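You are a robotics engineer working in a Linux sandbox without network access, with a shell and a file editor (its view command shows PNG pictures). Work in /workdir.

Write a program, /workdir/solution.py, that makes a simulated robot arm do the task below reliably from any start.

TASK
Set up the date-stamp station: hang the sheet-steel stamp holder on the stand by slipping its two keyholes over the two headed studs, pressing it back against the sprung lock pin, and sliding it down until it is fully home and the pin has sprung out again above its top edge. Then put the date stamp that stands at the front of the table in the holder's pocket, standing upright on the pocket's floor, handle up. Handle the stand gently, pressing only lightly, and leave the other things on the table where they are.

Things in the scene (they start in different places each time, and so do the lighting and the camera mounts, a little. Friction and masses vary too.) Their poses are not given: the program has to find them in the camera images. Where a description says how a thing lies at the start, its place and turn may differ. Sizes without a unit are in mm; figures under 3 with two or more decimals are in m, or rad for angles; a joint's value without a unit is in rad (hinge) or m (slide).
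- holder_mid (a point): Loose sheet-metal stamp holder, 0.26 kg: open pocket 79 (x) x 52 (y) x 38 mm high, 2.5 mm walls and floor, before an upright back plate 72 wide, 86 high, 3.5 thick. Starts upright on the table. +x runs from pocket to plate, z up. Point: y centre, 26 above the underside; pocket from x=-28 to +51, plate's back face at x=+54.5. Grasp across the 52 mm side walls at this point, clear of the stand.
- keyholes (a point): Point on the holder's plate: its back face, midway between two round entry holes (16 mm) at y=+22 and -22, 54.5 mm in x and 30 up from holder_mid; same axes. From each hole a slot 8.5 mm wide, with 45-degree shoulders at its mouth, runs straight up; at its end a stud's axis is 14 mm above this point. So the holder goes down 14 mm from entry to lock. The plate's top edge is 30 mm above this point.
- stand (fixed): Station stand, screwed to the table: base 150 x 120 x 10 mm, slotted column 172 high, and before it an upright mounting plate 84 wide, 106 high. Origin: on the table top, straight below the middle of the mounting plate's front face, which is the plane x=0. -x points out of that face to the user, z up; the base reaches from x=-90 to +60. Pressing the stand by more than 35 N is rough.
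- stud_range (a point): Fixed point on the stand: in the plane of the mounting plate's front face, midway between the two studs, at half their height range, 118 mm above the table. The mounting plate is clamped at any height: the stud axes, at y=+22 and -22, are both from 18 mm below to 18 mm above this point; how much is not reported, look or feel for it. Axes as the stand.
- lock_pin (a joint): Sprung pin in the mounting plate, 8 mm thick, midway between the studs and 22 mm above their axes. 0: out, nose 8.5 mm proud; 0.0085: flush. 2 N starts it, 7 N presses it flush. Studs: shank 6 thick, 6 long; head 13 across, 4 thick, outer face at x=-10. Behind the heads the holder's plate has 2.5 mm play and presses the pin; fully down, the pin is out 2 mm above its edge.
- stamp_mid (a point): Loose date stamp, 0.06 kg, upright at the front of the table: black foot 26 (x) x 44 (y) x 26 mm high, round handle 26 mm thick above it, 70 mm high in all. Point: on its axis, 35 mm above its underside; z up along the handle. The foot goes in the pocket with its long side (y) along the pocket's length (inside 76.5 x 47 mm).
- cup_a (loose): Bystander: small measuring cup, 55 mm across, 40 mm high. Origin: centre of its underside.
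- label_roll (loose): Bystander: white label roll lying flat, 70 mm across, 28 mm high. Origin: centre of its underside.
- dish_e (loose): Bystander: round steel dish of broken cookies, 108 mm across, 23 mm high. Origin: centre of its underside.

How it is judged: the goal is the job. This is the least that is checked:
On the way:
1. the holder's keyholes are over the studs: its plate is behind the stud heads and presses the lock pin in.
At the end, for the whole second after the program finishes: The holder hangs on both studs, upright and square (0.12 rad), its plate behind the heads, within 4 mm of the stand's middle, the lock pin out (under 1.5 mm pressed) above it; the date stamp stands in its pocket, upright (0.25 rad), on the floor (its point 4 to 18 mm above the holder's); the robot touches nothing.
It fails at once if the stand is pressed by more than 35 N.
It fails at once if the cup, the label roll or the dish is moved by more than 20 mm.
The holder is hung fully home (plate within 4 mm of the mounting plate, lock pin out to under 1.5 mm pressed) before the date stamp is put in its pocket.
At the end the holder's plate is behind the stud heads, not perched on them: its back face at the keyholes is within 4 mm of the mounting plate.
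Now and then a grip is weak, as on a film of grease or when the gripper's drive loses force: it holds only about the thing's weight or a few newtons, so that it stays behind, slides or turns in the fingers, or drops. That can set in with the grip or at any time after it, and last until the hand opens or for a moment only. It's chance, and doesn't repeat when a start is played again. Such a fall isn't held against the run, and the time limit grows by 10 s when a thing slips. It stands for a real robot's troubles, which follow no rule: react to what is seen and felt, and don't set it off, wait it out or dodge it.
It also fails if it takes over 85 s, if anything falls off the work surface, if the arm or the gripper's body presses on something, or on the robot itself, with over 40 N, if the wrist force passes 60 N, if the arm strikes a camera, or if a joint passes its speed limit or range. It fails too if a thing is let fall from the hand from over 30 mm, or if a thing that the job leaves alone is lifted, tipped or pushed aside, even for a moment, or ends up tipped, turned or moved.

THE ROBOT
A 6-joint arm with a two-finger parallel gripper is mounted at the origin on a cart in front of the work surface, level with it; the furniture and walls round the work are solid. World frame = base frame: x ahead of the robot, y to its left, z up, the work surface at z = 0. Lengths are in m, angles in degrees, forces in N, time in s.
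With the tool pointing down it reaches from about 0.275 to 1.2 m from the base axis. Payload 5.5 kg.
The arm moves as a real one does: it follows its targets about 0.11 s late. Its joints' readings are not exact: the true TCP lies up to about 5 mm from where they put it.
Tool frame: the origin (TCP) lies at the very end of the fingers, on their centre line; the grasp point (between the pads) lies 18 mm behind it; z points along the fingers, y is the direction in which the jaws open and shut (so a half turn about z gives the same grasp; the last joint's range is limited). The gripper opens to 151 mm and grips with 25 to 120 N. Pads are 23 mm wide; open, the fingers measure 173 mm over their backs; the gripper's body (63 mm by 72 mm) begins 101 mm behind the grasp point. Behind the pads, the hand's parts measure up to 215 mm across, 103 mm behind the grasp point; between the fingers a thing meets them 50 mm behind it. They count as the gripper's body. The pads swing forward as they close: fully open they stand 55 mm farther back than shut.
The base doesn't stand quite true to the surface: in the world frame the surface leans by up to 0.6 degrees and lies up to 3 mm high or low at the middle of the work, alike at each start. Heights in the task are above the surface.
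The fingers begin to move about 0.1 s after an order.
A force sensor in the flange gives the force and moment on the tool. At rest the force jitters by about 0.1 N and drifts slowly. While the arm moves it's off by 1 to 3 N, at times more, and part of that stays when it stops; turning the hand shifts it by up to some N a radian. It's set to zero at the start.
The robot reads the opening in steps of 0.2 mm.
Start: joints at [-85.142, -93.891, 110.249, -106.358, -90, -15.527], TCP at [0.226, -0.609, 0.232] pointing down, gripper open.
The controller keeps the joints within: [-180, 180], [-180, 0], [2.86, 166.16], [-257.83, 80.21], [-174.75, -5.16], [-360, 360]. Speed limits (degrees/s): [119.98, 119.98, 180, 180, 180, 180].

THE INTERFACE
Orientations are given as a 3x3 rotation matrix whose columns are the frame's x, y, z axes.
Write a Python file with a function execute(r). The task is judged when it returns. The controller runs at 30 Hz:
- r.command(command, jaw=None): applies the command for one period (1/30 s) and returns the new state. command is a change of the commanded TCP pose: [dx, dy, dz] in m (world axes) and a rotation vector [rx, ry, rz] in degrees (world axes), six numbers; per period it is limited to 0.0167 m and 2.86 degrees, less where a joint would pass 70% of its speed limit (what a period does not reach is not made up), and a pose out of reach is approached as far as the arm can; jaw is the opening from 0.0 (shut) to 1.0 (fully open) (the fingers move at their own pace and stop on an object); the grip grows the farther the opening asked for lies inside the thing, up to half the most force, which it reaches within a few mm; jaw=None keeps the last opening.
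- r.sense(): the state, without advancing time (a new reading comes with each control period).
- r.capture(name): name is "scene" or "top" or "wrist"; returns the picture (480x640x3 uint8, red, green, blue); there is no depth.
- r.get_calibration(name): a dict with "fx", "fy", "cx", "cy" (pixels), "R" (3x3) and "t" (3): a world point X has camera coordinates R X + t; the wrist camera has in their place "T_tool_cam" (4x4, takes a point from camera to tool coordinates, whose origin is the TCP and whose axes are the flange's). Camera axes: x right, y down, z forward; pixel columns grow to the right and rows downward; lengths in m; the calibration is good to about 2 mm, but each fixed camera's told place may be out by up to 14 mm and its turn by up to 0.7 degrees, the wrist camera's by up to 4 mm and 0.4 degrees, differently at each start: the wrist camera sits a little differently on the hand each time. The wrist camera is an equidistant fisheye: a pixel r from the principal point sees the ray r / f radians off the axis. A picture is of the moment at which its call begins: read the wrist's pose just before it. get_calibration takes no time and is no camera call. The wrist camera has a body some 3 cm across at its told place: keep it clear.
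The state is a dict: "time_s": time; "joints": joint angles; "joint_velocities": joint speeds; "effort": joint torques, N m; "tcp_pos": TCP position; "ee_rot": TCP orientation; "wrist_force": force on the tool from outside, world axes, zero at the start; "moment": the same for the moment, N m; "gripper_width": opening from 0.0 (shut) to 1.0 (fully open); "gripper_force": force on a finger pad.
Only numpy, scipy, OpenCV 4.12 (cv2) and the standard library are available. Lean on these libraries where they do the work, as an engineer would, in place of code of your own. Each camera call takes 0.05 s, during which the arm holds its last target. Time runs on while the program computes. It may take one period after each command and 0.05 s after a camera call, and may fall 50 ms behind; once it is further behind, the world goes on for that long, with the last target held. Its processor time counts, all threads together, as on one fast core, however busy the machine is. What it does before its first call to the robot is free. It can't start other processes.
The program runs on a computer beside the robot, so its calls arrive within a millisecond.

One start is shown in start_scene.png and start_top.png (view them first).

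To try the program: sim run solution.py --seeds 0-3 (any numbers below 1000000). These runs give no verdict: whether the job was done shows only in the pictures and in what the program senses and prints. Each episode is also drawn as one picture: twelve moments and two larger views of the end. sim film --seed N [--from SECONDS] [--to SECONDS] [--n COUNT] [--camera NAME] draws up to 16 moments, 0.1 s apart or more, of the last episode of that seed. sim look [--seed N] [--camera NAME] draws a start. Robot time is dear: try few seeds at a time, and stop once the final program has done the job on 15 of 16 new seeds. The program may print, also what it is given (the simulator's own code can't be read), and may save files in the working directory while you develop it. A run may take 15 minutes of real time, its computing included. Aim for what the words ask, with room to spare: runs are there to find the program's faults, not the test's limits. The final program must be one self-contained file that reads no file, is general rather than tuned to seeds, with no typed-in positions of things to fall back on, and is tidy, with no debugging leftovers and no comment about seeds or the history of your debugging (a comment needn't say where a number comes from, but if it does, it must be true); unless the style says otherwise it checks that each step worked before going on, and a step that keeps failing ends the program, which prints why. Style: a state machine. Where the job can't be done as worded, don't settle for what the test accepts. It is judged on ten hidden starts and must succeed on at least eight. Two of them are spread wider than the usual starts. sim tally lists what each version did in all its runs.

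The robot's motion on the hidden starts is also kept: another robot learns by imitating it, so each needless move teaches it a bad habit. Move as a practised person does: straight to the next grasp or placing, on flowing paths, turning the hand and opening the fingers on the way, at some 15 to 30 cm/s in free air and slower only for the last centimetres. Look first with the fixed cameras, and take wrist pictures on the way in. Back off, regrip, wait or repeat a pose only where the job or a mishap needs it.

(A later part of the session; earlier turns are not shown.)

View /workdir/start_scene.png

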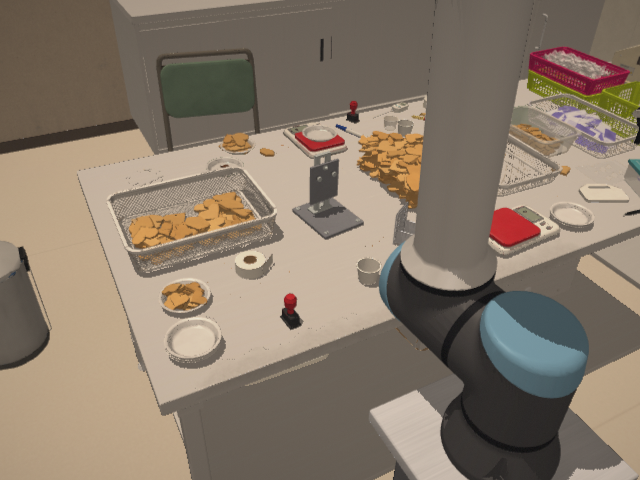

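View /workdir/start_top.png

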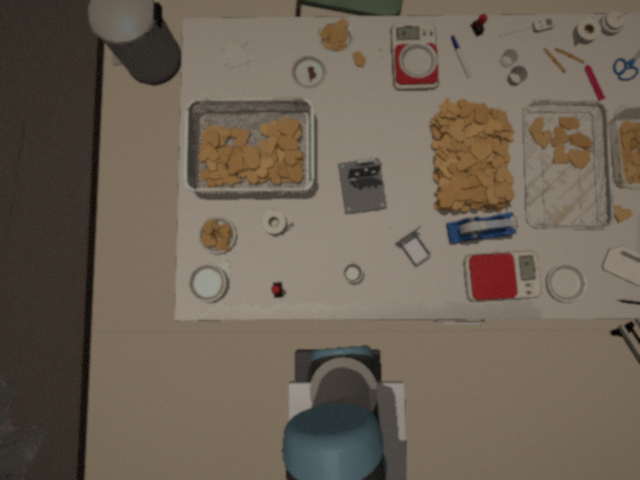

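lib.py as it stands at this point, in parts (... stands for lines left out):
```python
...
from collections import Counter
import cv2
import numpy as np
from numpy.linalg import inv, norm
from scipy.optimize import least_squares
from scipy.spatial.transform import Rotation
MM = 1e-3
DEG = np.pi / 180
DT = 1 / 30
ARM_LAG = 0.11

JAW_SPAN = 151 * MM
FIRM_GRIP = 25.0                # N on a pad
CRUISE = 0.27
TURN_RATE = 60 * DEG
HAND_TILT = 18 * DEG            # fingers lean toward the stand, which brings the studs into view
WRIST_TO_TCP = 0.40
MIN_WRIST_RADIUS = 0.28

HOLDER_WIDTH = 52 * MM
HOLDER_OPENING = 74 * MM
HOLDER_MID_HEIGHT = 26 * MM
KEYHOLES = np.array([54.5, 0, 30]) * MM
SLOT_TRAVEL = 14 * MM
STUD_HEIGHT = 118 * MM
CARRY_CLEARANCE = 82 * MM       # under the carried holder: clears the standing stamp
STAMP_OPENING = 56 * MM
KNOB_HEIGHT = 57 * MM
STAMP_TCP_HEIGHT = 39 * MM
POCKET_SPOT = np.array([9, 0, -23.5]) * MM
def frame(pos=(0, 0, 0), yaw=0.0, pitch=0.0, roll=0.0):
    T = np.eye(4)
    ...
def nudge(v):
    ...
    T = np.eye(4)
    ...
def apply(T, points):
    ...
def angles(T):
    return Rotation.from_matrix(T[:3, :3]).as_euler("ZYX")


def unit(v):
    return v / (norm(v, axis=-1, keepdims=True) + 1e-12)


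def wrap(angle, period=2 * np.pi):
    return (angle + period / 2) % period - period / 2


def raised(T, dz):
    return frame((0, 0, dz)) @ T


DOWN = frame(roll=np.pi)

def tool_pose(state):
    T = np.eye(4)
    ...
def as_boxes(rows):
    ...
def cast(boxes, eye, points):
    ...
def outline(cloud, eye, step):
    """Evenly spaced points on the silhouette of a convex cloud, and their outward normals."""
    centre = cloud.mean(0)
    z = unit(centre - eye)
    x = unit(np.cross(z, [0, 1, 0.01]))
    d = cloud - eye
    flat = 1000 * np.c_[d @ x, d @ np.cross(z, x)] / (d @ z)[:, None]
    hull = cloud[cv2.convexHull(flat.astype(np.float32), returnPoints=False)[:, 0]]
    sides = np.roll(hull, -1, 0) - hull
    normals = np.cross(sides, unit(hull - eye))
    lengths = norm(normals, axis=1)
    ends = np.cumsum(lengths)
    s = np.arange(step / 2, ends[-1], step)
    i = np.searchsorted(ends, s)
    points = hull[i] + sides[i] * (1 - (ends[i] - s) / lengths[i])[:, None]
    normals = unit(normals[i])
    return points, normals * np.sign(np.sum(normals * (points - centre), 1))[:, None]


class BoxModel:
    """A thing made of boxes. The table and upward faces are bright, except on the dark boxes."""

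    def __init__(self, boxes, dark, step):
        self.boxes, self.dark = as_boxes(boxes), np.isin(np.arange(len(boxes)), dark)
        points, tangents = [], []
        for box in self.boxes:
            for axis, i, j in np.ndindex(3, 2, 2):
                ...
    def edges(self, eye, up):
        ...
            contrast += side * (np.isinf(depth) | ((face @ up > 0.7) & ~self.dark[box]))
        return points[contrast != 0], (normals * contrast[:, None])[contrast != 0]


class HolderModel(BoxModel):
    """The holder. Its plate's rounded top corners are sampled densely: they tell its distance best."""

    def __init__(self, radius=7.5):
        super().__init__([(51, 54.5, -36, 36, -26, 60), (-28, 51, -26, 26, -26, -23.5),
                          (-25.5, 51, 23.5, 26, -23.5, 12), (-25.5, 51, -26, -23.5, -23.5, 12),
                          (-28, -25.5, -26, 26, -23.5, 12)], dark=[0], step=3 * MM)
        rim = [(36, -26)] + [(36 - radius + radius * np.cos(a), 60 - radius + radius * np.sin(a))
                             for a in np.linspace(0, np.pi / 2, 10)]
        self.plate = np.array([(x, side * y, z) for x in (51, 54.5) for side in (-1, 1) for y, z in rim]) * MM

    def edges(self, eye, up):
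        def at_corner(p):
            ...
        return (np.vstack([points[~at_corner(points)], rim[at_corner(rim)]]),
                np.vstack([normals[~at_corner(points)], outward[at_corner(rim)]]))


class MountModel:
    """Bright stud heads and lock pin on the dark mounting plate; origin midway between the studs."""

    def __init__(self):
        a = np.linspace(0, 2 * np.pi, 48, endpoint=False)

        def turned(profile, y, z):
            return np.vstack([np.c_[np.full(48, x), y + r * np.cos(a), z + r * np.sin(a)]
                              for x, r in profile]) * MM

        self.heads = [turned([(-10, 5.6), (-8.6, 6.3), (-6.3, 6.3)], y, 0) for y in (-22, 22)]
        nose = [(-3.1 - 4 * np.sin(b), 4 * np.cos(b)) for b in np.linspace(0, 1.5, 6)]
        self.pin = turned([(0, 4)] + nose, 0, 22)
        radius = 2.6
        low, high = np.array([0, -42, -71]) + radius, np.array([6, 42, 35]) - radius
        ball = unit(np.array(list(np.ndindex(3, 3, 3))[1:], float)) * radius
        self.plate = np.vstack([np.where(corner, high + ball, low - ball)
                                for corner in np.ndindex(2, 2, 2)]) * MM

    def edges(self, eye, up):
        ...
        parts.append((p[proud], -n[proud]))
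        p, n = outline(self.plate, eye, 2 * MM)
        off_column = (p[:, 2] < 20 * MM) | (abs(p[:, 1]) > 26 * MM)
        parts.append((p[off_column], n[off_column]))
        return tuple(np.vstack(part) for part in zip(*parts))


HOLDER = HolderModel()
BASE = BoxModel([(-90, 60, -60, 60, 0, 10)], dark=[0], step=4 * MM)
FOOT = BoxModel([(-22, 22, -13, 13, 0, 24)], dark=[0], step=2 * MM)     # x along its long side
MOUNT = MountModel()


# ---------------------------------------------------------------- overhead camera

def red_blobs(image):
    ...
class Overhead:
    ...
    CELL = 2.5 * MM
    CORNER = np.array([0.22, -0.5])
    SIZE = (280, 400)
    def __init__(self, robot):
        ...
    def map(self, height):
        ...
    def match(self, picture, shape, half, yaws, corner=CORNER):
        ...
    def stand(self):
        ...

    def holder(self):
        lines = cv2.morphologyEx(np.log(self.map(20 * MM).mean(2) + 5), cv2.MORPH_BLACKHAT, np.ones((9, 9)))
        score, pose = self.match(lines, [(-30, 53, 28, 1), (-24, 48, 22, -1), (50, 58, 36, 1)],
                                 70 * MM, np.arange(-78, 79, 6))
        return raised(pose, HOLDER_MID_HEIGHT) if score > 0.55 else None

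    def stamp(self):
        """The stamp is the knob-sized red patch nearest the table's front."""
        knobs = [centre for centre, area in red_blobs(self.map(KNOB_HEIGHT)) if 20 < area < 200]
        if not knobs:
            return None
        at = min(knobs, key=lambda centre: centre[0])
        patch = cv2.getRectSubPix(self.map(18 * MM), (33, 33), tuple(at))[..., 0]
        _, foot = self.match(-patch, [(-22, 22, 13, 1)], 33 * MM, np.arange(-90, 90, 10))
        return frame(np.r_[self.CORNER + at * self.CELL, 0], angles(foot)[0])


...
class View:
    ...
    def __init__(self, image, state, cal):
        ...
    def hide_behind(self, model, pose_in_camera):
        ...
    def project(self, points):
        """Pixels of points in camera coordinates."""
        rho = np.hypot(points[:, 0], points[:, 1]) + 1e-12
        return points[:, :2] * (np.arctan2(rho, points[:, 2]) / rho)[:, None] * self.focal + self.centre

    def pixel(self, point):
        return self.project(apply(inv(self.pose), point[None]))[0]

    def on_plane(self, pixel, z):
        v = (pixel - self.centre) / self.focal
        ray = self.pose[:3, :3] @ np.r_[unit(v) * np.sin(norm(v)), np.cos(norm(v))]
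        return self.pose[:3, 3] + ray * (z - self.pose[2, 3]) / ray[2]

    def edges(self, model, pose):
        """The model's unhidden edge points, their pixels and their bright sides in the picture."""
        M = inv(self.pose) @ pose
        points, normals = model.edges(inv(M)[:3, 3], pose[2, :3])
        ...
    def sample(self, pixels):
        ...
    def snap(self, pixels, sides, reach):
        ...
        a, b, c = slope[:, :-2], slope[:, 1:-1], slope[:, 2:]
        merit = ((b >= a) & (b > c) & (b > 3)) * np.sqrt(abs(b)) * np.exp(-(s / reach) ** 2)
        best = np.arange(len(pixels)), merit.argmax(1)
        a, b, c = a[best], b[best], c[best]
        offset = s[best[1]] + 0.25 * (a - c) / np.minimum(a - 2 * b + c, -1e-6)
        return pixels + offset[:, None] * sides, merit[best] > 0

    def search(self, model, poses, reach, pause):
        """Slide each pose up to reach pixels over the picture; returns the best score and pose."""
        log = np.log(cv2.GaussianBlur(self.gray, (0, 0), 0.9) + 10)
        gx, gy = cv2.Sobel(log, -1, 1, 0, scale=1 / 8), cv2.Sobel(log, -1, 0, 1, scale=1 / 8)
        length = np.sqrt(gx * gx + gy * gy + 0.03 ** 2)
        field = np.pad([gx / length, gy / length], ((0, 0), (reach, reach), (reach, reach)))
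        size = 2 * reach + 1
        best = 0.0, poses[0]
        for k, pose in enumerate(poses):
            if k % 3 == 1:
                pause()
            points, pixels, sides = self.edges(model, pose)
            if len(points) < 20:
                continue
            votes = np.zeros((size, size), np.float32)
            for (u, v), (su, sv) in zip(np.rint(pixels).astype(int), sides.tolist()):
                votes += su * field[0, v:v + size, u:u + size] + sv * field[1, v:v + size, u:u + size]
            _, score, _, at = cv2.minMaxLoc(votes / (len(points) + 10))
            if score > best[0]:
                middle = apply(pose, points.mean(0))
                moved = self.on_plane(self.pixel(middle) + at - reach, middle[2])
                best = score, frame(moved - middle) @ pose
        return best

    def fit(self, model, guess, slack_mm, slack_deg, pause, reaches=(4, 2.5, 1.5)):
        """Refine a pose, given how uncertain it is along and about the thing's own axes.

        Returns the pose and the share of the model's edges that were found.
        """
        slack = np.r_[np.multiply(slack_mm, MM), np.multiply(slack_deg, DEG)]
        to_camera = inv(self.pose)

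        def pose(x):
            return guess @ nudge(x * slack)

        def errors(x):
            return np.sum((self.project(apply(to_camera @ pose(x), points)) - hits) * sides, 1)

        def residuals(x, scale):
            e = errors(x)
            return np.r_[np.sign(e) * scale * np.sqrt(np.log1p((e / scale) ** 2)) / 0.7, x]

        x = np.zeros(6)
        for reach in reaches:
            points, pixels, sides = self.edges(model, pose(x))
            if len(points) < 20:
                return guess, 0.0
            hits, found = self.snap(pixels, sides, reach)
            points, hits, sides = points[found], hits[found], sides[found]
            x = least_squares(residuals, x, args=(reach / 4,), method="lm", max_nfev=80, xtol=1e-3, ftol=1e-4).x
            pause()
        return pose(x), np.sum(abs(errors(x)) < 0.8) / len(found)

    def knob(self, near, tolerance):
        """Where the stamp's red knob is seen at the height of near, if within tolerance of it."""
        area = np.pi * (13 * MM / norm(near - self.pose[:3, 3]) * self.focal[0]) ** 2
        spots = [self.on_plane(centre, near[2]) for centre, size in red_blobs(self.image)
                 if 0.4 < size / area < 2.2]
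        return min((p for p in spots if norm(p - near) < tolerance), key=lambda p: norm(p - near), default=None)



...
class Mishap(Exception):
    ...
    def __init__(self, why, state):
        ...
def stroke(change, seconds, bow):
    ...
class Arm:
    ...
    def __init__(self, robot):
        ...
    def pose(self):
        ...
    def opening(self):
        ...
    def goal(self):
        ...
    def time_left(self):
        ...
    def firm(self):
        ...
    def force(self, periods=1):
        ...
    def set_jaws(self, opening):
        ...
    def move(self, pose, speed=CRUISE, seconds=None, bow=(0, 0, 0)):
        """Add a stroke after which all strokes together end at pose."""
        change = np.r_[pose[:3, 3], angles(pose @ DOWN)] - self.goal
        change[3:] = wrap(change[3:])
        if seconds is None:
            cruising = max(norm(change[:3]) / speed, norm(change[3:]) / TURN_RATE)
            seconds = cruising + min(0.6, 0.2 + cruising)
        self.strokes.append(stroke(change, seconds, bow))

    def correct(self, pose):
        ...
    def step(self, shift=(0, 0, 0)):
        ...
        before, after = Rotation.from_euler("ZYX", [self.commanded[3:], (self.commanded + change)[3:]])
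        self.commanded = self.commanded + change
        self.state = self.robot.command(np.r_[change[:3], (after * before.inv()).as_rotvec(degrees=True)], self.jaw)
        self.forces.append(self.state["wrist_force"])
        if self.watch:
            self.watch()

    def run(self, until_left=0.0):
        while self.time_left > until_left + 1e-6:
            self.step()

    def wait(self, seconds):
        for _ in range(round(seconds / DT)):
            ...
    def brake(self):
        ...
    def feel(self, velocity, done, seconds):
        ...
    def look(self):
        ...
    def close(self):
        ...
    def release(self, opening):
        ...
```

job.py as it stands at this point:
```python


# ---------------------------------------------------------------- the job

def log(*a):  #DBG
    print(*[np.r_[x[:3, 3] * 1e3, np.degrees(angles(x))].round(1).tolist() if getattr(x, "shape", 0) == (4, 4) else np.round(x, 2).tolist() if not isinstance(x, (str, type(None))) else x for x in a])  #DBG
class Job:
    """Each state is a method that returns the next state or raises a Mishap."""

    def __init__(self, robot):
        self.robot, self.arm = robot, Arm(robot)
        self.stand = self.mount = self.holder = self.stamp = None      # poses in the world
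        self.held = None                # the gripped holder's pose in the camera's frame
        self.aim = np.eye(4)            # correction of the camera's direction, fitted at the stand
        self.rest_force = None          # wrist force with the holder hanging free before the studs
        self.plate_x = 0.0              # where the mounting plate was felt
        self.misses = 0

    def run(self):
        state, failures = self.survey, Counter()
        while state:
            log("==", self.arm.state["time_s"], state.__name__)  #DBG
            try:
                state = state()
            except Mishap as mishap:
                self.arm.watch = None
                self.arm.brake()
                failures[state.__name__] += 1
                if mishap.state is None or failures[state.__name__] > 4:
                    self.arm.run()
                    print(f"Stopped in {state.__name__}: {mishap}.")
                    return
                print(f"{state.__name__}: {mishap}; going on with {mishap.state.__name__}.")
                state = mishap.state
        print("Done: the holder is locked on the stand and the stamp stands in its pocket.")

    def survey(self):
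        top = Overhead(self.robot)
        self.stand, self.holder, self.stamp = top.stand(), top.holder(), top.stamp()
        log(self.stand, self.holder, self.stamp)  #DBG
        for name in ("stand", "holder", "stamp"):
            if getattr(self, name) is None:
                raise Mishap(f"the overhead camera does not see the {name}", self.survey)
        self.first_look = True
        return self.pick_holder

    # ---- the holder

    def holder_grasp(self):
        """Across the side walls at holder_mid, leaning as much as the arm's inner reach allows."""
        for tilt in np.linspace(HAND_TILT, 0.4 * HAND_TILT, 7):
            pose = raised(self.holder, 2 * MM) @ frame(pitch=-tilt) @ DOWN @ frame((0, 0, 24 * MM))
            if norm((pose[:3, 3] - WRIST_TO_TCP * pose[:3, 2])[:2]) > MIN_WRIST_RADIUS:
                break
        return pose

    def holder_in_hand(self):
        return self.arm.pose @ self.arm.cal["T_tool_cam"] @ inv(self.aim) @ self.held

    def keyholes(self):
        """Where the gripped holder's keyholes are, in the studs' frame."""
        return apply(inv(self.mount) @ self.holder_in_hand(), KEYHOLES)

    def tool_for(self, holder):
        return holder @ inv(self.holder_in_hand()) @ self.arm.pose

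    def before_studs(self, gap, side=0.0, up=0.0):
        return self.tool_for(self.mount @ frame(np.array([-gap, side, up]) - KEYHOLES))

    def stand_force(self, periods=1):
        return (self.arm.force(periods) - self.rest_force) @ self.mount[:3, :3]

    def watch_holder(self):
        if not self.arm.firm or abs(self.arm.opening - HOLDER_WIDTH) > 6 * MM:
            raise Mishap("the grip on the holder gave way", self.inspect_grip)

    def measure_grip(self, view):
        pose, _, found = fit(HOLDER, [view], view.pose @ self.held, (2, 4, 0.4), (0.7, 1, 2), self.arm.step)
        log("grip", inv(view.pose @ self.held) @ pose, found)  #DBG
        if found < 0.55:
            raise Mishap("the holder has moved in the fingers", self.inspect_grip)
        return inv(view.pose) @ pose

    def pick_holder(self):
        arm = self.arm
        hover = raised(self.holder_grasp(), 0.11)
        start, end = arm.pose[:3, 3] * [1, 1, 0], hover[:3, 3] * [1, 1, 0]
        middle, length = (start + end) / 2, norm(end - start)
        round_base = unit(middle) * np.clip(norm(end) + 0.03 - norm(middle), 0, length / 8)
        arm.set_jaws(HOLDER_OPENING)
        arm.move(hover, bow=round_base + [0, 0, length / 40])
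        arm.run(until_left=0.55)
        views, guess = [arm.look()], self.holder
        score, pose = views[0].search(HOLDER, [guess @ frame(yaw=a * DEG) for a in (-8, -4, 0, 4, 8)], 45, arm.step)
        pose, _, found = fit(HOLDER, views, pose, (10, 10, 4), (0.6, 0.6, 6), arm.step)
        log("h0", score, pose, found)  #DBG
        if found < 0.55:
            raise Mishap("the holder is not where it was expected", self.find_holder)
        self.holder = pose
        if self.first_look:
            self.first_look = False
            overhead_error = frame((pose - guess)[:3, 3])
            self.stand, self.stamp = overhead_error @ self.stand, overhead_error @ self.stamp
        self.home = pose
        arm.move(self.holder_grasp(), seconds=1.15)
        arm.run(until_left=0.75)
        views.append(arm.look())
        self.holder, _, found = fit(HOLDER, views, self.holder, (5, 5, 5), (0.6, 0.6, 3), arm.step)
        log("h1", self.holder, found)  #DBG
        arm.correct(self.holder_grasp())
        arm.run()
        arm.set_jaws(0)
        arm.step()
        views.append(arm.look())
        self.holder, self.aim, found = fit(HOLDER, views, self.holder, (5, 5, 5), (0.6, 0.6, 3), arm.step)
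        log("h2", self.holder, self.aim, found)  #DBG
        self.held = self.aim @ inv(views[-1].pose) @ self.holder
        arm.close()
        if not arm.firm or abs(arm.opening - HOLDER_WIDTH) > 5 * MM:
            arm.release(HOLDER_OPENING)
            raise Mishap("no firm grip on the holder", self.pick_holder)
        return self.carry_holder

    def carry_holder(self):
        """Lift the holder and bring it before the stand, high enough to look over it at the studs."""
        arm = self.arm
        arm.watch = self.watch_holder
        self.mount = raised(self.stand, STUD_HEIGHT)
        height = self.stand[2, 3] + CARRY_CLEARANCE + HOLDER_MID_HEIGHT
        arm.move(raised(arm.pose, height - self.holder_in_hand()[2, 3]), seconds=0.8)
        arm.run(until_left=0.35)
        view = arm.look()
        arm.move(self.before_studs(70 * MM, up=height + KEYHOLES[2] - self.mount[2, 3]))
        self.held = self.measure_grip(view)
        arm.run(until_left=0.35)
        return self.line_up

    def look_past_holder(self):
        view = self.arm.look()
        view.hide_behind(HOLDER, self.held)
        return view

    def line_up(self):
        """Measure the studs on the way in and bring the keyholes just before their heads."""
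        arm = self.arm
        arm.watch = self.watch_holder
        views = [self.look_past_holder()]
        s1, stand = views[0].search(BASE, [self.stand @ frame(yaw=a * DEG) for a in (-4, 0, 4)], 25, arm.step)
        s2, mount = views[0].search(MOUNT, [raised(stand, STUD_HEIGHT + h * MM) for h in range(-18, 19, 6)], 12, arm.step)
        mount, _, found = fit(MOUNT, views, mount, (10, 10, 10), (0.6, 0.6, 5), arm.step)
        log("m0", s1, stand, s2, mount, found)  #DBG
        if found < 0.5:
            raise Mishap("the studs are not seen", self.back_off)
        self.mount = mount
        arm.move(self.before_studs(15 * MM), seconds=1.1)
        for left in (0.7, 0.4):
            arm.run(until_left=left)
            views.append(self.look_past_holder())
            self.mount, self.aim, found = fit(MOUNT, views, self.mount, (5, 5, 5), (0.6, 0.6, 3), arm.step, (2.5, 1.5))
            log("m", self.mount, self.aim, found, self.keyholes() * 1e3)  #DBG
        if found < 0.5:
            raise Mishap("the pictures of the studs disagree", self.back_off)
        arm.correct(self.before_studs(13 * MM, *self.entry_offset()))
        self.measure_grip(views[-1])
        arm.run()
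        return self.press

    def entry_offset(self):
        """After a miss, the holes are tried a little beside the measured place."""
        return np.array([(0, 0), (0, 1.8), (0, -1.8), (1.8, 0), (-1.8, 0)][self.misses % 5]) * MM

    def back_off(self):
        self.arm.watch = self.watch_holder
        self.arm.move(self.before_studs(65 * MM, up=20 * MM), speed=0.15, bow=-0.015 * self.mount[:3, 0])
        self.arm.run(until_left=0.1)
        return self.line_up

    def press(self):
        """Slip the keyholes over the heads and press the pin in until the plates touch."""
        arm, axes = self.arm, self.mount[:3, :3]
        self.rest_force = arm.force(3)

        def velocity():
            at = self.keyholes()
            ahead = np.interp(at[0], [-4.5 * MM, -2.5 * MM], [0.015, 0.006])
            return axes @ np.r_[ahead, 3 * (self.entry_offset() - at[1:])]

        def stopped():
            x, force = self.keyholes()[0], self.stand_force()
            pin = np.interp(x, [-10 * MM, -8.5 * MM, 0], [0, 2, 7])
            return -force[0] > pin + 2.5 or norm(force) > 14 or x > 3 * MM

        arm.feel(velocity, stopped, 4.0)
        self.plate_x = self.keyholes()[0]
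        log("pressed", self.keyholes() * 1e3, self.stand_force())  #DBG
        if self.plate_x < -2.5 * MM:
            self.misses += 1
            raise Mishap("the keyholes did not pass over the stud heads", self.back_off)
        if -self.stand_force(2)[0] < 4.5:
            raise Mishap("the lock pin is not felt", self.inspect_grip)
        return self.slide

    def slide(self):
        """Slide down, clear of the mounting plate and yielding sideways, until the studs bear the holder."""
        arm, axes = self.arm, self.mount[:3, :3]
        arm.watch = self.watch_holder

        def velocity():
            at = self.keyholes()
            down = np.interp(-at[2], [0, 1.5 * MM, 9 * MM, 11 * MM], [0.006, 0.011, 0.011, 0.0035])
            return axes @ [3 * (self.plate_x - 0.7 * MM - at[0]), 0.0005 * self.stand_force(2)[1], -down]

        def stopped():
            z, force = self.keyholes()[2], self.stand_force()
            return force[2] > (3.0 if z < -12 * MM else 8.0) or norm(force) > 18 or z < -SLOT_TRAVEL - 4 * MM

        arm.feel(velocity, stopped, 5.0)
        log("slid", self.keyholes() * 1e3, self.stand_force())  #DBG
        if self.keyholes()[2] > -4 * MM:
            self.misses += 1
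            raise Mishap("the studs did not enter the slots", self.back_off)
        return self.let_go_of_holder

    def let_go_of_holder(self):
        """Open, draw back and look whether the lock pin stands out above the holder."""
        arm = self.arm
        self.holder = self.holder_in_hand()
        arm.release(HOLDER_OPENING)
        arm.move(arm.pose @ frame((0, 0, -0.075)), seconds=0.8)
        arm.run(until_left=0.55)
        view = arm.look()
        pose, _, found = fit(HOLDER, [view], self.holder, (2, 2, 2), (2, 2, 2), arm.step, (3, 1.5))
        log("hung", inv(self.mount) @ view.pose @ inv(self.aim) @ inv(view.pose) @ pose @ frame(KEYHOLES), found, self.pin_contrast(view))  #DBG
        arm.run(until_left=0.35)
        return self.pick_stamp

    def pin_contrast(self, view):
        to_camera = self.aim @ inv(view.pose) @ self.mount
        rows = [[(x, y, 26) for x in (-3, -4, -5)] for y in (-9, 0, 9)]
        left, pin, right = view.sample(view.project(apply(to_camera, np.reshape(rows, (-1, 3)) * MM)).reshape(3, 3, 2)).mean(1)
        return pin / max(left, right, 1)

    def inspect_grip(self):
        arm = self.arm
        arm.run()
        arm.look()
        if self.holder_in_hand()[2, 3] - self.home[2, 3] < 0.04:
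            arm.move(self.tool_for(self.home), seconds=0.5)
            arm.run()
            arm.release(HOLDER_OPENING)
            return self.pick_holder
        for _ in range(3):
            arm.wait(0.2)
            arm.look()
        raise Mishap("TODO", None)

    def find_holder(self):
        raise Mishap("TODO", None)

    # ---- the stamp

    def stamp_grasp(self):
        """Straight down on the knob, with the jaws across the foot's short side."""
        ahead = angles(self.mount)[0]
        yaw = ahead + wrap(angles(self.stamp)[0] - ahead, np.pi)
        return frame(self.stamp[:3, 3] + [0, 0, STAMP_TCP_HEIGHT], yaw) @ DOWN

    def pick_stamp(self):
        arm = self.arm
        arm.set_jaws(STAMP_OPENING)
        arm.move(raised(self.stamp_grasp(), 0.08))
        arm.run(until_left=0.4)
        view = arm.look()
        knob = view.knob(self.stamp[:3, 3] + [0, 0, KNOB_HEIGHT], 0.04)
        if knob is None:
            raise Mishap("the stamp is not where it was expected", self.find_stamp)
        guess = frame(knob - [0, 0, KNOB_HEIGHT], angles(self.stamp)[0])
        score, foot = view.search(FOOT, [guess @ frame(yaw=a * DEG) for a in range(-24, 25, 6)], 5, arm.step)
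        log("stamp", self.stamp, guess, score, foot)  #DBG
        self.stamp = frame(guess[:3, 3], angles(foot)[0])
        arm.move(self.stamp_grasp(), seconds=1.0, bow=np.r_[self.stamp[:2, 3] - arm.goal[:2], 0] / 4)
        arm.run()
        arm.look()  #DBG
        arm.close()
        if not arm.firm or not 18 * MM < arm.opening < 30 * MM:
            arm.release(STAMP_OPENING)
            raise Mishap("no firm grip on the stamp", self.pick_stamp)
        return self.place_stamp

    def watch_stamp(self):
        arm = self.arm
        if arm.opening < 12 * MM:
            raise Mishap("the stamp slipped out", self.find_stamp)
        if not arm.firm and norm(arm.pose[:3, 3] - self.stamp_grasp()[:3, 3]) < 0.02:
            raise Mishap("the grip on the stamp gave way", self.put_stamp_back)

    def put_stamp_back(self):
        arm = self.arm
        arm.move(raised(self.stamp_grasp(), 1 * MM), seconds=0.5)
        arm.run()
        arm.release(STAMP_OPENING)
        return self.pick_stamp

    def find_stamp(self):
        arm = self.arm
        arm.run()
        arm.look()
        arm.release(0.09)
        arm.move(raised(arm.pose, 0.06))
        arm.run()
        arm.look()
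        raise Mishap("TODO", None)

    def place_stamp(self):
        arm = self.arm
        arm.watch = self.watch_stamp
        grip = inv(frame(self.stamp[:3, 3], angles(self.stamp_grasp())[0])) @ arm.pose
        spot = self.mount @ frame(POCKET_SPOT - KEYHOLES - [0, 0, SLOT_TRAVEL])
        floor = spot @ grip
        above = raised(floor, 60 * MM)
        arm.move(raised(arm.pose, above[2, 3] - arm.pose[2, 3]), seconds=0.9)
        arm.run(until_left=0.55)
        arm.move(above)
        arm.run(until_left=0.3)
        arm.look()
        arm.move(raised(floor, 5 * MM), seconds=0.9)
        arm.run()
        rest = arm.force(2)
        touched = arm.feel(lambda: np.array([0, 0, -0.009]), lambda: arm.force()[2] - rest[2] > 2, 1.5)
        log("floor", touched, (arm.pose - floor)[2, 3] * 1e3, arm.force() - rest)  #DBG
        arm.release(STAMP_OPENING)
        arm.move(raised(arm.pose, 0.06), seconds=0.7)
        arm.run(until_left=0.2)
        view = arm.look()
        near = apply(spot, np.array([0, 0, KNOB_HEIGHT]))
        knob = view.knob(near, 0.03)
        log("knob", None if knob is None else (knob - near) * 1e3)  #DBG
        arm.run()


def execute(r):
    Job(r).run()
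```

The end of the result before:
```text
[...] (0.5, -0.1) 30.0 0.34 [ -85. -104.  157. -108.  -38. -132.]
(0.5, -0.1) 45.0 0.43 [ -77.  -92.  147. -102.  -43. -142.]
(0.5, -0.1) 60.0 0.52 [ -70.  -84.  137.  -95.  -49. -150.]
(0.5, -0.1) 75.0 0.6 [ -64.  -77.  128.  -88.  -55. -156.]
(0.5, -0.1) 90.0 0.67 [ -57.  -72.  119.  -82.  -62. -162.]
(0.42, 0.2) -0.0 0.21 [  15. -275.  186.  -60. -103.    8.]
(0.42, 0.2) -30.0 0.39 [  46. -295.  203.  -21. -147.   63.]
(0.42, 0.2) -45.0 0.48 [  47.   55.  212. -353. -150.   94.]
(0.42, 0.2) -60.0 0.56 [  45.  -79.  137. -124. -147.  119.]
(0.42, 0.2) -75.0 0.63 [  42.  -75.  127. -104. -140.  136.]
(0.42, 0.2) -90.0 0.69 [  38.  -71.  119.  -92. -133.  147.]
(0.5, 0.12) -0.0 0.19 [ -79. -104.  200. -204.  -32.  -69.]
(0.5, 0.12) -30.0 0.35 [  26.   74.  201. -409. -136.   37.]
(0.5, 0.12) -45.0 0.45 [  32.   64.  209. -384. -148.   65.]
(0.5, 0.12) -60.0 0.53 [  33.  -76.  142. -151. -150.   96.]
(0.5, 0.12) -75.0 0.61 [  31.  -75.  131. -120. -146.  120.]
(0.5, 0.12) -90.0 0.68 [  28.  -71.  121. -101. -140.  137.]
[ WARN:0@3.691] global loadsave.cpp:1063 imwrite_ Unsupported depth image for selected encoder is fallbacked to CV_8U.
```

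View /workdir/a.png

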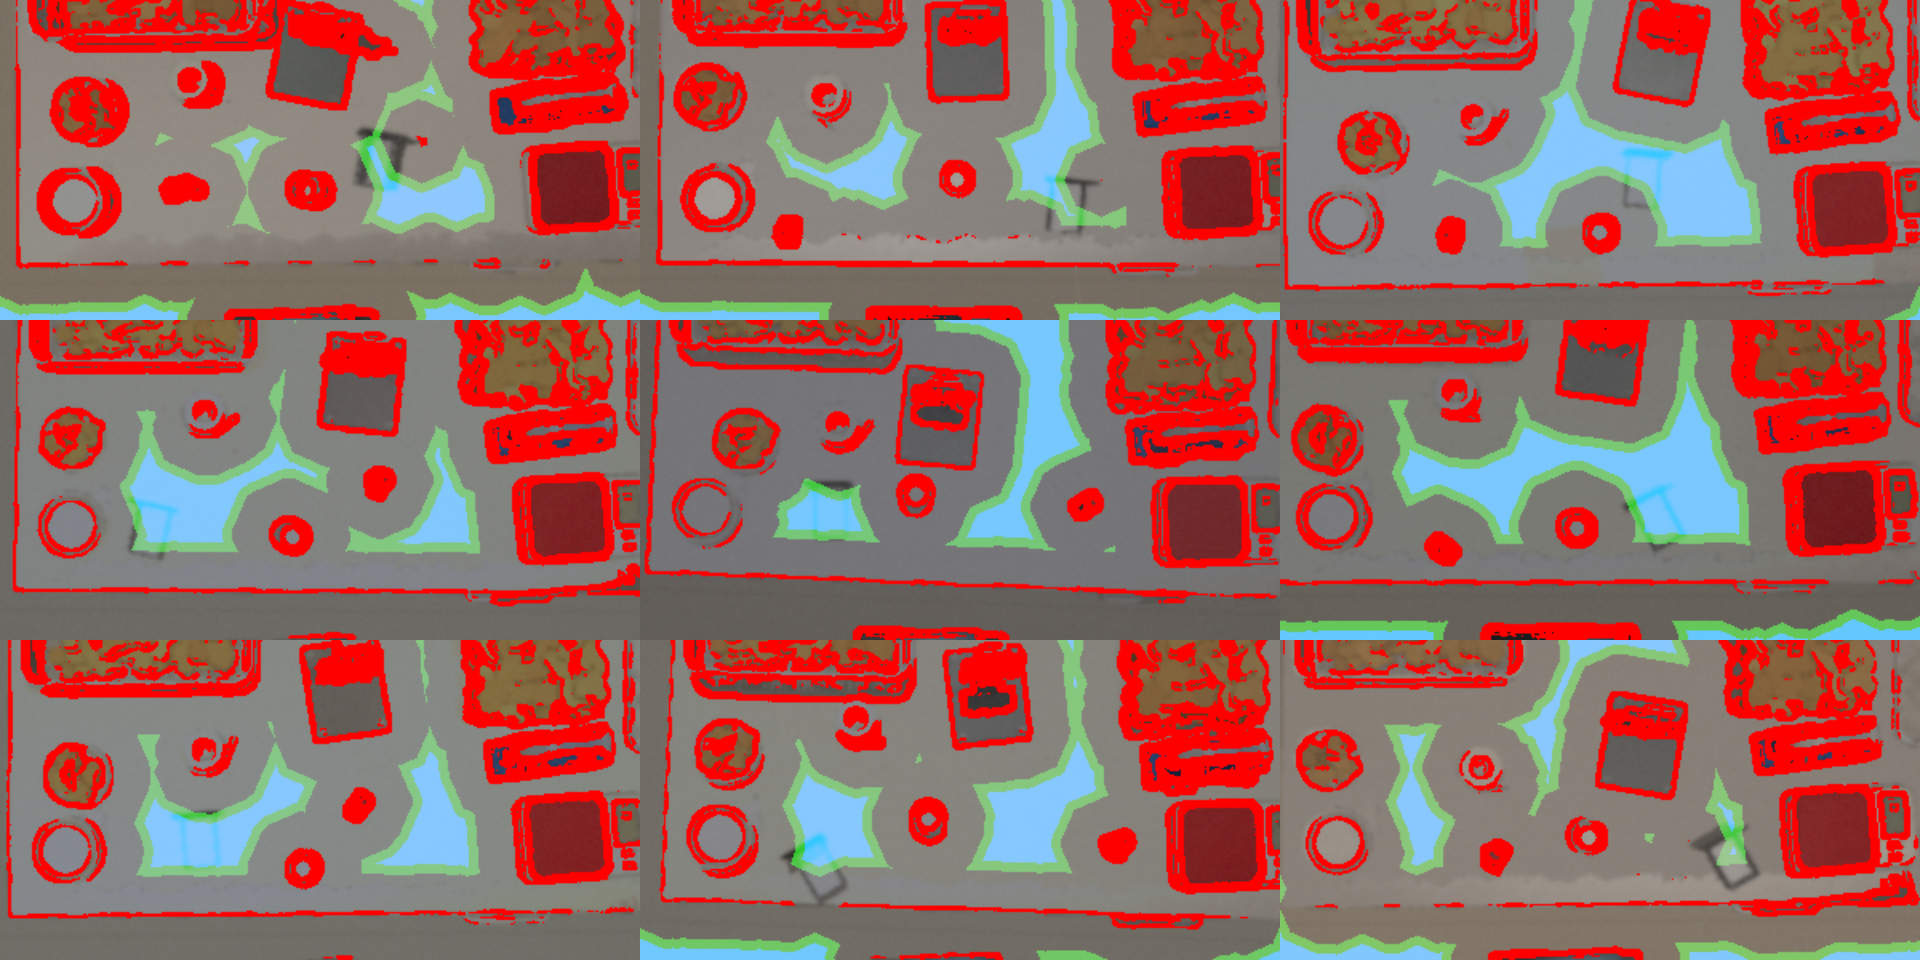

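```bash
cd /workdir; python3 - <<'E'
s=open('lib.py').read()
s=s.replace("def __init__(self, radius=7.5):","def __init__(self):").replace("        rim = [(36, -26)]","        radius = 8\n        rim = [(36, -26)]")
s=s.replace('''    def stamp(self):''','''    def room(self, holder):
        """Places on the table and their distance from the nearest thing, the holder aside."""
        log = np.log(cv2.GaussianBlur(self.map(10 * MM).mean(2), (0, 0), 1.0) + 5)
        smooth = (cv2.morphologyEx(log, cv2.MORPH_GRADIENT, np.ones((3, 3))) < 0.085).astype(np.uint8)
        footprint = apply(holder, np.array([(-40, -40, 0), (70, -58, 0), (70, 58, 0), (-40, 40, 0)]) * MM)
        cv2.fillConvexPoly(smooth, ((footprint[:, :2] - self.CORNER) / self.CELL).astype(np.int32), 1)
        room = cv2.distanceTransform(smooth, cv2.DIST_L2, 3) * self.CELL
        return self.CORNER + np.indices(room.shape)[::-1].reshape(2, -1).T * self.CELL, room.ravel()

    def stamp(self):''')
s=s.replace("""    def on_plane(self, pixel, z):
        v = (pixel - self.centre) / self.focal
        ray = self.pose[:3, :3] @ np.r_[unit(v) * np.sin(norm(v)), np.cos(norm(v))]
""","""    def ray(self, pixel):
        v = (pixel - self.centre) / self.focal
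        return self.pose[:3, :3] @ np.r_[unit(v) * np.sin(norm(v)), np.cos(norm(v))]

    def on_plane(self, pixel, z):
        ray = self.ray(pixel)
""")
s=s.replace("def search(self, model, poses, reach, pause):","def search(self, model, poses, reach, pause=lambda: None):")
s=s.replace("slack_deg, pause, reaches","slack_deg, pause=lambda: None, reaches")
s=s.replace("if 0.4 < size / area < 2.2]","if 0.45 < size / area < 2.6]")
s=s.replace("        change[3:] = wrap(change[3:])\n","")
s=s.replace('''def wrap(angle, period=2 * np.pi):
    return (angle + period / 2) % period - period / 2


''','')
s=s.replace('''    """A thing made of boxes. The table and upward faces are bright, except on the dark boxes."""
''','''    """A thing made of boxes. The table and upward faces look bright, except for the dark boxes."""
''')
s=s.replace('''    def __init__(self):
        super().__init__([(51''','''    def __init__(self, dark):
        super().__init__([(51''').replace("(-28, -25.5, -26, 26, -23.5, 12)], dark=[0], step=3 * MM)","(-28, -25.5, -26, 26, -23.5, 12)], dark, step=3 * MM)")
s=s.replace("HOLDER = HolderModel()\n","HOLDER = HolderModel(dark=[0])\nTOPPLED_HOLDER = HolderModel(dark=[])\n")
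s=s.replace("HOLDER_WIDTH = 52","RIGHTING_TILT = 60 * DEG\n\nHOLDER_WIDTH = 52").replace("MIN_WRIST_RADIUS = 0.28\n\n","MIN_WRIST_RADIUS = 0.28\n")
s=s.replace("HAND_TILT = 18","PAD = np.array([0, 0, -24]) * MM   # pad centre in the tool frame, fingers open to the holder's width\nHAND_TILT = 18")
s=s.replace('''    def run(self, until_left''','''    def lower(self, lowest, speed, load):
        """Go down until the tool bears load more than now, or the TCP is at lowest; says if it touched."""
        self.wait(2 * DT)
        rest = self.force(2)[2]

        def touching():
            return self.force()[2] - rest > load

        self.feel(lambda: np.array([0, 0, -speed]), lambda: touching() or self.pose[2, 3] < lowest, 8.0)
        return touching()

    def run(self, until_left''')
open('lib.py','w').write(s)
E
cat > job.py <<'E'


# ---------------------------------------------------------------- the job

def log(*a):  #DBG
    print(*[np.r_[x[:3, 3] * 1e3, np.degrees(angles(x))].round(1).tolist() if getattr(x, "shape", 0) == (4, 4) else np.round(np.array(x, float), 2).tolist() if not isinstance(x, (str, type(None))) else x for x in a])  #DBG
def hand(pads, yaw, tilt):
    """Tool pose with the pads' centre at a point and the fingers leaning forward by tilt."""
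    return frame(pads, yaw, -tilt) @ DOWN @ frame(-PAD)


def wrist_radius(tool):
    return norm((tool[:3, 3] - WRIST_TO_TCP * tool[:3, 2])[:2])


def turned(pose, degrees):
    return [pose @ frame(yaw=a * DEG) for a in degrees]


class Job:
    """Each state is a method that returns the next state or raises a Mishap."""
    MAX_FAILURES = 4

    def __init__(self, robot):
        self.robot, self.arm = robot, Arm(robot)
        self.stand = self.mount = self.holder = self.stamp = None       # poses in the world
        self.places = self.room = None  # the table's free space
        self.table = None               # its height, once the wrist camera has seen the holder on it
        self.held = None                # the gripped holder's pose in the camera's frame
        self.rest_force = None          # wrist force with the holder hanging free before the studs
        self.plate_x = 0.0              # where the mounting plate was felt, in the studs' frame
        self.misses = 0

    def run(self):
        state, failures = self.survey, Counter()
        while state:
            log("==", self.arm.state["time_s"], state.__name__)  #DBG
            self.now = state.__name__  #DBG
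            try:
                state = state()
            except Mishap as mishap:
                self.arm.watch = None
                self.arm.brake()
                failures[state] += 1
                if mishap.state is None or failures[state] > self.MAX_FAILURES:
                    self.arm.run()
                    print(f"Stopped in {state.__name__}: {mishap}.")
                    return
                print(f"{state.__name__}: {mishap}; going on with {mishap.state.__name__}.")
                state = mishap.state
        print("Done: the holder is locked on the stand and the stamp stands in its pocket.")

    def survey(self):
        top = Overhead(self.robot)
        self.stand, self.holder, self.stamp = top.stand(), top.holder(), top.stamp()
        log(self.stand, self.holder, self.stamp)  #DBG
        for name in ("stand", "holder", "stamp"):
            if getattr(self, name) is None:
                raise Mishap(f"the overhead camera does not see the {name}", self.survey)
        self.places, self.room = top.room(self.holder)
        return self.pick_holder

    # ---- shared helpers

    def pads(self):
        return apply(self.arm.pose, PAD)

    def lift(self, rise, seconds):
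        """Go up, drawing back first if the pads are close to the stand."""
        x, y, _ = apply(inv(self.stand), self.pads())
        away = self.stand[:3, 0] * (np.clip(-0.1 - x, -0.045, 0) if abs(y) < 0.1 else 0)
        self.arm.move(frame(away + [0, 0, rise]) @ self.arm.pose, seconds=seconds, bow=away / 4)

    def holder_grasp(self):
        """Across the side walls at holder_mid, leaning as much as the arm's inner reach allows."""
        poses = [self.holder @ hand((0, 0, 2 * MM), 0, share * HAND_TILT) for share in np.linspace(1, 0.4, 7)]
        return next((pose for pose in poses if wrist_radius(pose) > MIN_WRIST_RADIUS), poses[-1])

    def holder_in_hand(self):
        return self.arm.pose @ self.arm.cal["T_tool_cam"] @ self.held

    def keyholes(self):
        """Where the gripped holder's keyholes are, in the studs' frame."""
        return apply(inv(self.mount) @ self.holder_in_hand(), KEYHOLES)

    def before_studs(self, gap, side=0.0, up=0.0):
        """Tool pose that puts the keyholes gap before the mounting plate."""
        return self.mount @ frame(np.array([-gap, side, up]) - KEYHOLES) @ inv(self.arm.cal["T_tool_cam"] @ self.held)

    def entry_offset(self):
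        """Side and up offset of the keyholes: after repeated misses, beside the measured place."""
        return np.array([(0, 0), (0, 0), (0, 1.8), (0, -1.8), (1.8, 0), (-1.8, 0)][self.misses % 6]) * MM

    def stand_force(self, periods=1):
        return (self.arm.force(periods) - self.rest_force) @ self.mount[:3, :3]

    def holder_gripped(self):
        return abs(self.arm.opening - HOLDER_WIDTH) < 5 * MM

    def watch_holder(self):
        if not (self.arm.firm and self.holder_gripped()):
            raise Mishap("the grip on the holder gave way", self.inspect_grip)

    def look_past_holder(self):
        view = self.arm.look()
        view.hide_behind(HOLDER, self.held)
        return view

    def measure_grip(self, view, slack_mm, slack_deg):
        pose, found = view.fit(HOLDER, view.pose @ self.held, slack_mm, slack_deg, self.arm.step)
        log("grip", inv(view.pose @ self.held) @ pose, found)  #DBG
        if found < 0.6:
            raise Mishap("the holder has moved in the fingers", self.inspect_grip)
        self.held = inv(view.pose) @ pose

    # ---- hanging the holder

    def pick_holder(self):
        arm = self.arm
        hover = raised(self.holder_grasp(), 0.11)
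        start, end = arm.pose[:3, 3] * [1, 1, 0], hover[:3, 3] * [1, 1, 0]
        middle, length = (start + end) / 2, norm(end - start)
        round_base = unit(middle) * np.clip(norm(end) + 0.03 - norm(middle), 0, length / 8)
        arm.set_jaws(HOLDER_OPENING)
        arm.move(hover, bow=round_base + [0, 0, length / 40])
        arm.run(until_left=0.5)
        view = arm.look()
        score, pose = view.search(HOLDER, turned(self.holder, (-8, -4, 0, 4, 8)), 45, arm.step)
        pose, found = view.fit(HOLDER, pose, (10, 10, 4), (0.8, 0.8, 6), arm.step)
        log("h0", score, pose, found)  #DBG
        if found < 0.5:
            raise Mishap("the holder is not where it was expected", self.find_holder)
        self.place_table(pose)
        self.holder = pose
        arm.move(self.holder_grasp(), seconds=1.15, bow=np.r_[(self.holder_grasp()[:3, 3] - arm.goal[:3])[:2] / 4, 0])
        arm.run(until_left=0.75)
        pose, found = arm.look().fit(HOLDER, self.holder, (5, 5, 4), (0.8, 0.8, 3), arm.step)
        log("h1", pose, found)  #DBG
        if found < 0.5:
            raise Mishap("the pictures of the holder disagree", self.find_holder)
        self.holder = pose
        arm.correct(self.holder_grasp())
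        arm.run()
        arm.close()
        self.held = inv(arm.pose @ arm.cal["T_tool_cam"]) @ self.holder
        if not (arm.firm and self.holder_gripped()):
            arm.release(HOLDER_OPENING)
            raise Mishap("no firm grip on the holder", self.pick_holder)
        return self.carry_holder

    def place_table(self, holder):
        """The first close look at the holder shows the overhead camera's error; take it out of the rest."""
        if self.table is None:
            error = (holder - self.holder)[:3, 3]
            self.stand, self.stamp = frame(error) @ self.stand, frame(error) @ self.stamp
            self.places, self.table = self.places + error[:2], error[2]
            self.mount = raised(self.stand, STUD_HEIGHT)

    def carry_holder(self):
        """Lift the holder and bring it before the stand, high enough to look over it at the studs."""
        arm = self.arm
        arm.watch = self.watch_holder
        height = self.table + CARRY_CLEARANCE + HOLDER_MID_HEIGHT
        self.lift(height - self.holder_in_hand()[2, 3], 0.8)
        arm.run(until_left=0.35)
        view = arm.look()
        arm.move(self.before_studs(70 * MM, up=height + KEYHOLES[2] - self.mount[2, 3]))
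        self.measure_grip(view, (3, 4, 3), (1, 1, 2))
        arm.run(until_left=0.35)
        return self.line_up

    def line_up(self):
        """Measure the studs on the way in and bring the keyholes just before their heads."""
        arm = self.arm
        arm.watch = self.watch_holder
        view = self.look_past_holder()
        s1, stand = view.search(BASE, turned(self.stand, (-4, 0, 4)), 25, arm.step)
        s2, mount = view.search(MOUNT, [raised(stand, STUD_HEIGHT + h * MM) for h in range(-18, 19, 6)], 14, arm.step)
        mount, found = view.fit(MOUNT, mount, (10, 10, 10), (1, 1, 5), arm.step)
        log("m0", s1, stand, s2, mount, found)  #DBG
        if found < 0.55:
            raise Mishap("the studs are not seen", self.back_off)
        self.mount = mount
        self.stand = frame(np.r_[mount[:2, 3], self.table], angles(mount)[0])
        arm.move(self.before_studs(15 * MM), seconds=1.1)
        sightings = []
        for left in (0.7, 0.4):
            arm.run(until_left=left)
            view = self.look_past_holder()
            mount, found = view.fit(MOUNT, mount, (5, 5, 5), (1, 1, 3), arm.step, reaches=(3.5, 1.5))
            log("m", mount, found)  #DBG
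            sightings.append(mount[:3, 3])
            if found < 0.55:
                raise Mishap("the pictures of the studs disagree", self.back_off)
        self.mount = frame(np.mean(sightings, 0), *angles(mount))
        arm.correct(self.before_studs(13 * MM, *self.entry_offset()))
        self.measure_grip(view, (1, 1, 0.1), (0.3, 0.1, 0.3))
        arm.run()
        return self.press

    def press(self):
        """Slip the keyholes over the heads and press the pin in until the plates touch."""
        arm = self.arm
        self.rest_force = arm.force(3)

        def velocity():
            at = self.keyholes()
            ahead = np.interp(at[0], [-4.5 * MM, -2.5 * MM], [0.015, 0.006])
            return self.mount[:3, :3] @ np.r_[ahead, 3 * (self.entry_offset() - at[1:])]

        def stopped():
            x, force = self.keyholes()[0], self.stand_force()
            pin = np.interp(x, [-10 * MM, -8.5 * MM, 0], [0.5, 2.5, 7])
            return -force[0] > pin + 2.5 or norm(force) > 14 or x > 2.5 * MM

        arm.feel(velocity, stopped, 4.0)
        self.plate_x = self.keyholes()[0]
        log("pressed", self.keyholes() * 1e3, self.stand_force())  #DBG
        if self.plate_x < -2 * MM:
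            self.misses += 1
            raise Mishap("the keyholes did not pass over the stud heads", self.back_off)
        if self.plate_x > 2.5 * MM:
            raise Mishap("the mounting plate is not felt", self.back_off)
        return self.slide

    def slide(self):
        """Slide down, clear of the mounting plate and yielding sideways, until the studs bear the holder."""
        arm = self.arm

        def velocity():
            x, _, z = self.keyholes()
            if z < -3.5 * MM:
                arm.watch = None        # from here on the heads retain the holder, whatever the grip does
            down = np.interp(-z, [0, 1.5 * MM, 9.5 * MM, 12 * MM], [0.007, 0.012, 0.012, 0.0035])
            return self.mount[:3, :3] @ [3 * (self.plate_x - 0.7 * MM - x), 0.0005 * self.stand_force(2)[1], -down]

        def stopped():
            z, force = self.keyholes()[2], self.stand_force()
            return force[2] > (3.0 if z < -12.5 * MM else 7.0) or norm(force) > 18 or z < -SLOT_TRAVEL - 3 * MM

        arm.feel(velocity, stopped, 5.0)
        log("slid", self.keyholes() * 1e3, self.stand_force())  #DBG
        if self.keyholes()[2] > -3.5 * MM:
            self.misses += 1
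            raise Mishap("the studs did not enter the slots", self.back_off)
        return self.let_go_of_holder

    def let_go_of_holder(self):
        """Open, draw back and see that the holder hangs fully down with the lock pin out above it."""
        arm = self.arm
        arm.release(HOLDER_OPENING)
        arm.move(arm.pose @ frame((0, 0, -0.075)), seconds=0.8)
        arm.run(until_left=0.55)
        view = arm.look()
        home = self.mount @ frame(-KEYHOLES - [1 * MM, 0, SLOT_TRAVEL])
        self.holder, found = view.fit(HOLDER, home, (2, 2, 3), (2, 2, 2), arm.step, reaches=(4, 1.5))
        spots = np.array([(x, y, 26) for y in (-9, 0, 9) for x in (-3, -4, -5)]) * MM
        left, pin, right = view.sample(view.project(apply(inv(view.pose) @ self.mount, spots)).reshape(3, 3, 2)).mean(1)
        log("hung", inv(self.mount) @ self.holder @ frame(KEYHOLES), found, pin / max(left, right))  #DBG
        if pin < 1.3 * max(left, right):
            raise Mishap("the lock pin has not sprung out", self.regrip_on_studs)
        if found < 0.35:
            raise Mishap("the holder is not seen on the stand", self.regrip_on_studs)
        arm.run(until_left=0.35)
        return self.pick_stamp

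    # ---- placing the stamp

    def stamp_grasp(self):
        """Straight down on the knob, with the jaws across the foot's short side."""
        ahead = angles(self.mount)[0]
        yaw = ahead + (angles(self.stamp)[0] - ahead + np.pi / 2) % np.pi - np.pi / 2
        return frame(self.stamp[:3, 3] + [0, 0, STAMP_TCP_HEIGHT], yaw) @ DOWN

    def pocket(self):
        """The stamp's pose when it stands in the hung holder."""
        return self.mount @ frame(POCKET_SPOT - KEYHOLES - [0, 0, SLOT_TRAVEL])

    def pick_stamp(self):
        arm = self.arm
        arm.set_jaws(STAMP_OPENING)
        arm.move(self.stamp_grasp() @ frame((-0.035, 0, -0.08)))
        arm.run(until_left=0.35)
        view = arm.look()
        knob = view.knob(self.stamp[:3, 3] + [0, 0, KNOB_HEIGHT], 0.04)
        if knob is None:
            raise Mishap("the stamp is not where it was expected", self.find_stamp)
        guess = frame(knob - [0, 0, KNOB_HEIGHT], angles(self.stamp)[0])
        score, foot = view.search(FOOT, turned(guess, range(-28, 29, 7)), 5, arm.step)
        log("stamp", self.stamp, guess, score, foot)  #DBG
        if score < 0.4:
            raise Mishap("the stamp's foot is not under its knob", self.find_stamp)
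        self.stamp = frame(guess[:3, 3], angles(foot)[0])
        arm.move(self.stamp_grasp(), seconds=1.0, bow=np.r_[self.stamp[:2, 3] - arm.goal[:2], 0] / 5)
        arm.run()
        arm.close()
        if not (arm.firm and 18 * MM < arm.opening < 30 * MM):
            arm.release(STAMP_OPENING)
            raise Mishap("no firm grip on the stamp", self.pick_stamp)
        return self.place_stamp

    def watch_stamp(self):
        """A weak grip may still carry the light stamp, but is not trusted while it can be put back."""
        arm = self.arm
        if arm.opening < 12 * MM:
            raise Mishap("the stamp slipped out", self.find_stamp)
        if not arm.firm and norm(arm.pose[:3, 3] - self.stamp_grasp()[:3, 3]) < 0.02:
            raise Mishap("the grip on the stamp gave way", self.put_stamp_back)

    def knob_depth(self):
        """How far down the fingers the gripped knob sits, or None if it is not seen."""
        view = self.arm.look()
        knob = view.knob(apply(view.tool, np.array([0, 0, STAMP_TCP_HEIGHT - KNOB_HEIGHT])), 0.03)
        if knob is None:
            return None
        eye, seen = apply(inv(view.tool), np.array([view.pose[:3, 3], knob]))
        return eye[2] + (seen[2] - eye[2]) * eye[0] / (eye[0] - seen[0])

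    def place_stamp(self):
        arm = self.arm
        arm.watch = self.watch_stamp
        floor = self.pocket() @ frame((0, 0, STAMP_TCP_HEIGHT)) @ DOWN
        above = raised(floor, 62 * MM)
        self.lift(above[2, 3] - arm.pose[2, 3], 0.9)
        arm.run(until_left=0.85)
        gripped_at = self.knob_depth()
        arm.run(until_left=0.55)
        arm.move(above)
        arm.run(until_left=0.35)
        depth = self.knob_depth()
        log("depth", gripped_at and gripped_at * 1e3, depth and depth * 1e3)  #DBG
        slid = 25 * MM if None in (depth, gripped_at) else np.clip(depth - gripped_at, 0, 25 * MM)
        arm.move(raised(floor, 4 * MM + 1.3 * slid), seconds=0.95)
        arm.run()
        touched = arm.lower(floor[2, 3] - 6 * MM, 0.009, load=1.5)
        log("floor", touched, (arm.pose - floor)[2, 3] * 1e3, arm.force() - arm.forces[-6])  #DBG
        return self.let_go_of_stamp

    def let_go_of_stamp(self):
        arm = self.arm
        arm.release(STAMP_OPENING)
        arm.move(raised(arm.pose, 0.06), seconds=0.7)
        arm.run(until_left=0.2)
        expected = apply(self.pocket(), np.array([0, 0, KNOB_HEIGHT]))
        knob = arm.look().knob(expected, 0.012)
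        log("knob", None if knob is None else (knob - expected) * 1e3)  #DBG
        if knob is None:
            raise Mishap("the stamp does not stand where it was put", self.find_stamp)
        arm.run()
        return None

    # ---- recovery

    def free_spot(self, avoid):
        """A roomy place near the hand, in the band of the table that suits a leaning hand."""
        x = self.places[:, 0]
        merit = (np.minimum(self.room, 0.08) - 0.05 * norm(self.places - self.pads()[:2], axis=1)
                 - 0.2 * np.maximum(0.2 - norm(self.places - avoid[:2, 3], axis=1), 0)
                 - (abs(wrist_band := x - 0.44) > 0.05))
        return self.places[merit.argmax()]

    def put_down(self, opening, lowest):
        """Lower what is in the fingers until the table bears it, let go and rise clear."""
        arm = self.arm
        arm.lower(self.table + lowest, 0.02, load=4)
        arm.release(opening)
        arm.wait(0.2)
        arm.move(arm.pose @ frame((0, 0, -0.05)), seconds=0.6)
        place = self.pads()
        arm.run(until_left=0.2)
        return place

    def stand_up(self, opening, avoid):
        """Take a toppled thing to a free spot and tilt the hand until the thing stands; returns the spot."""
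        arm = self.arm
        if not (arm.firm and arm.close() > 15 * MM):
            pass
        return None

    def back_off(self):
        """Come off the studs, to where they can be measured again."""
        arm = self.arm
        arm.move(frame(self.mount[:3, 0] * (-25 * MM - self.keyholes()[0])) @ arm.pose, seconds=0.5)
        arm.run()
        return self.inspect_grip
E
echo
```

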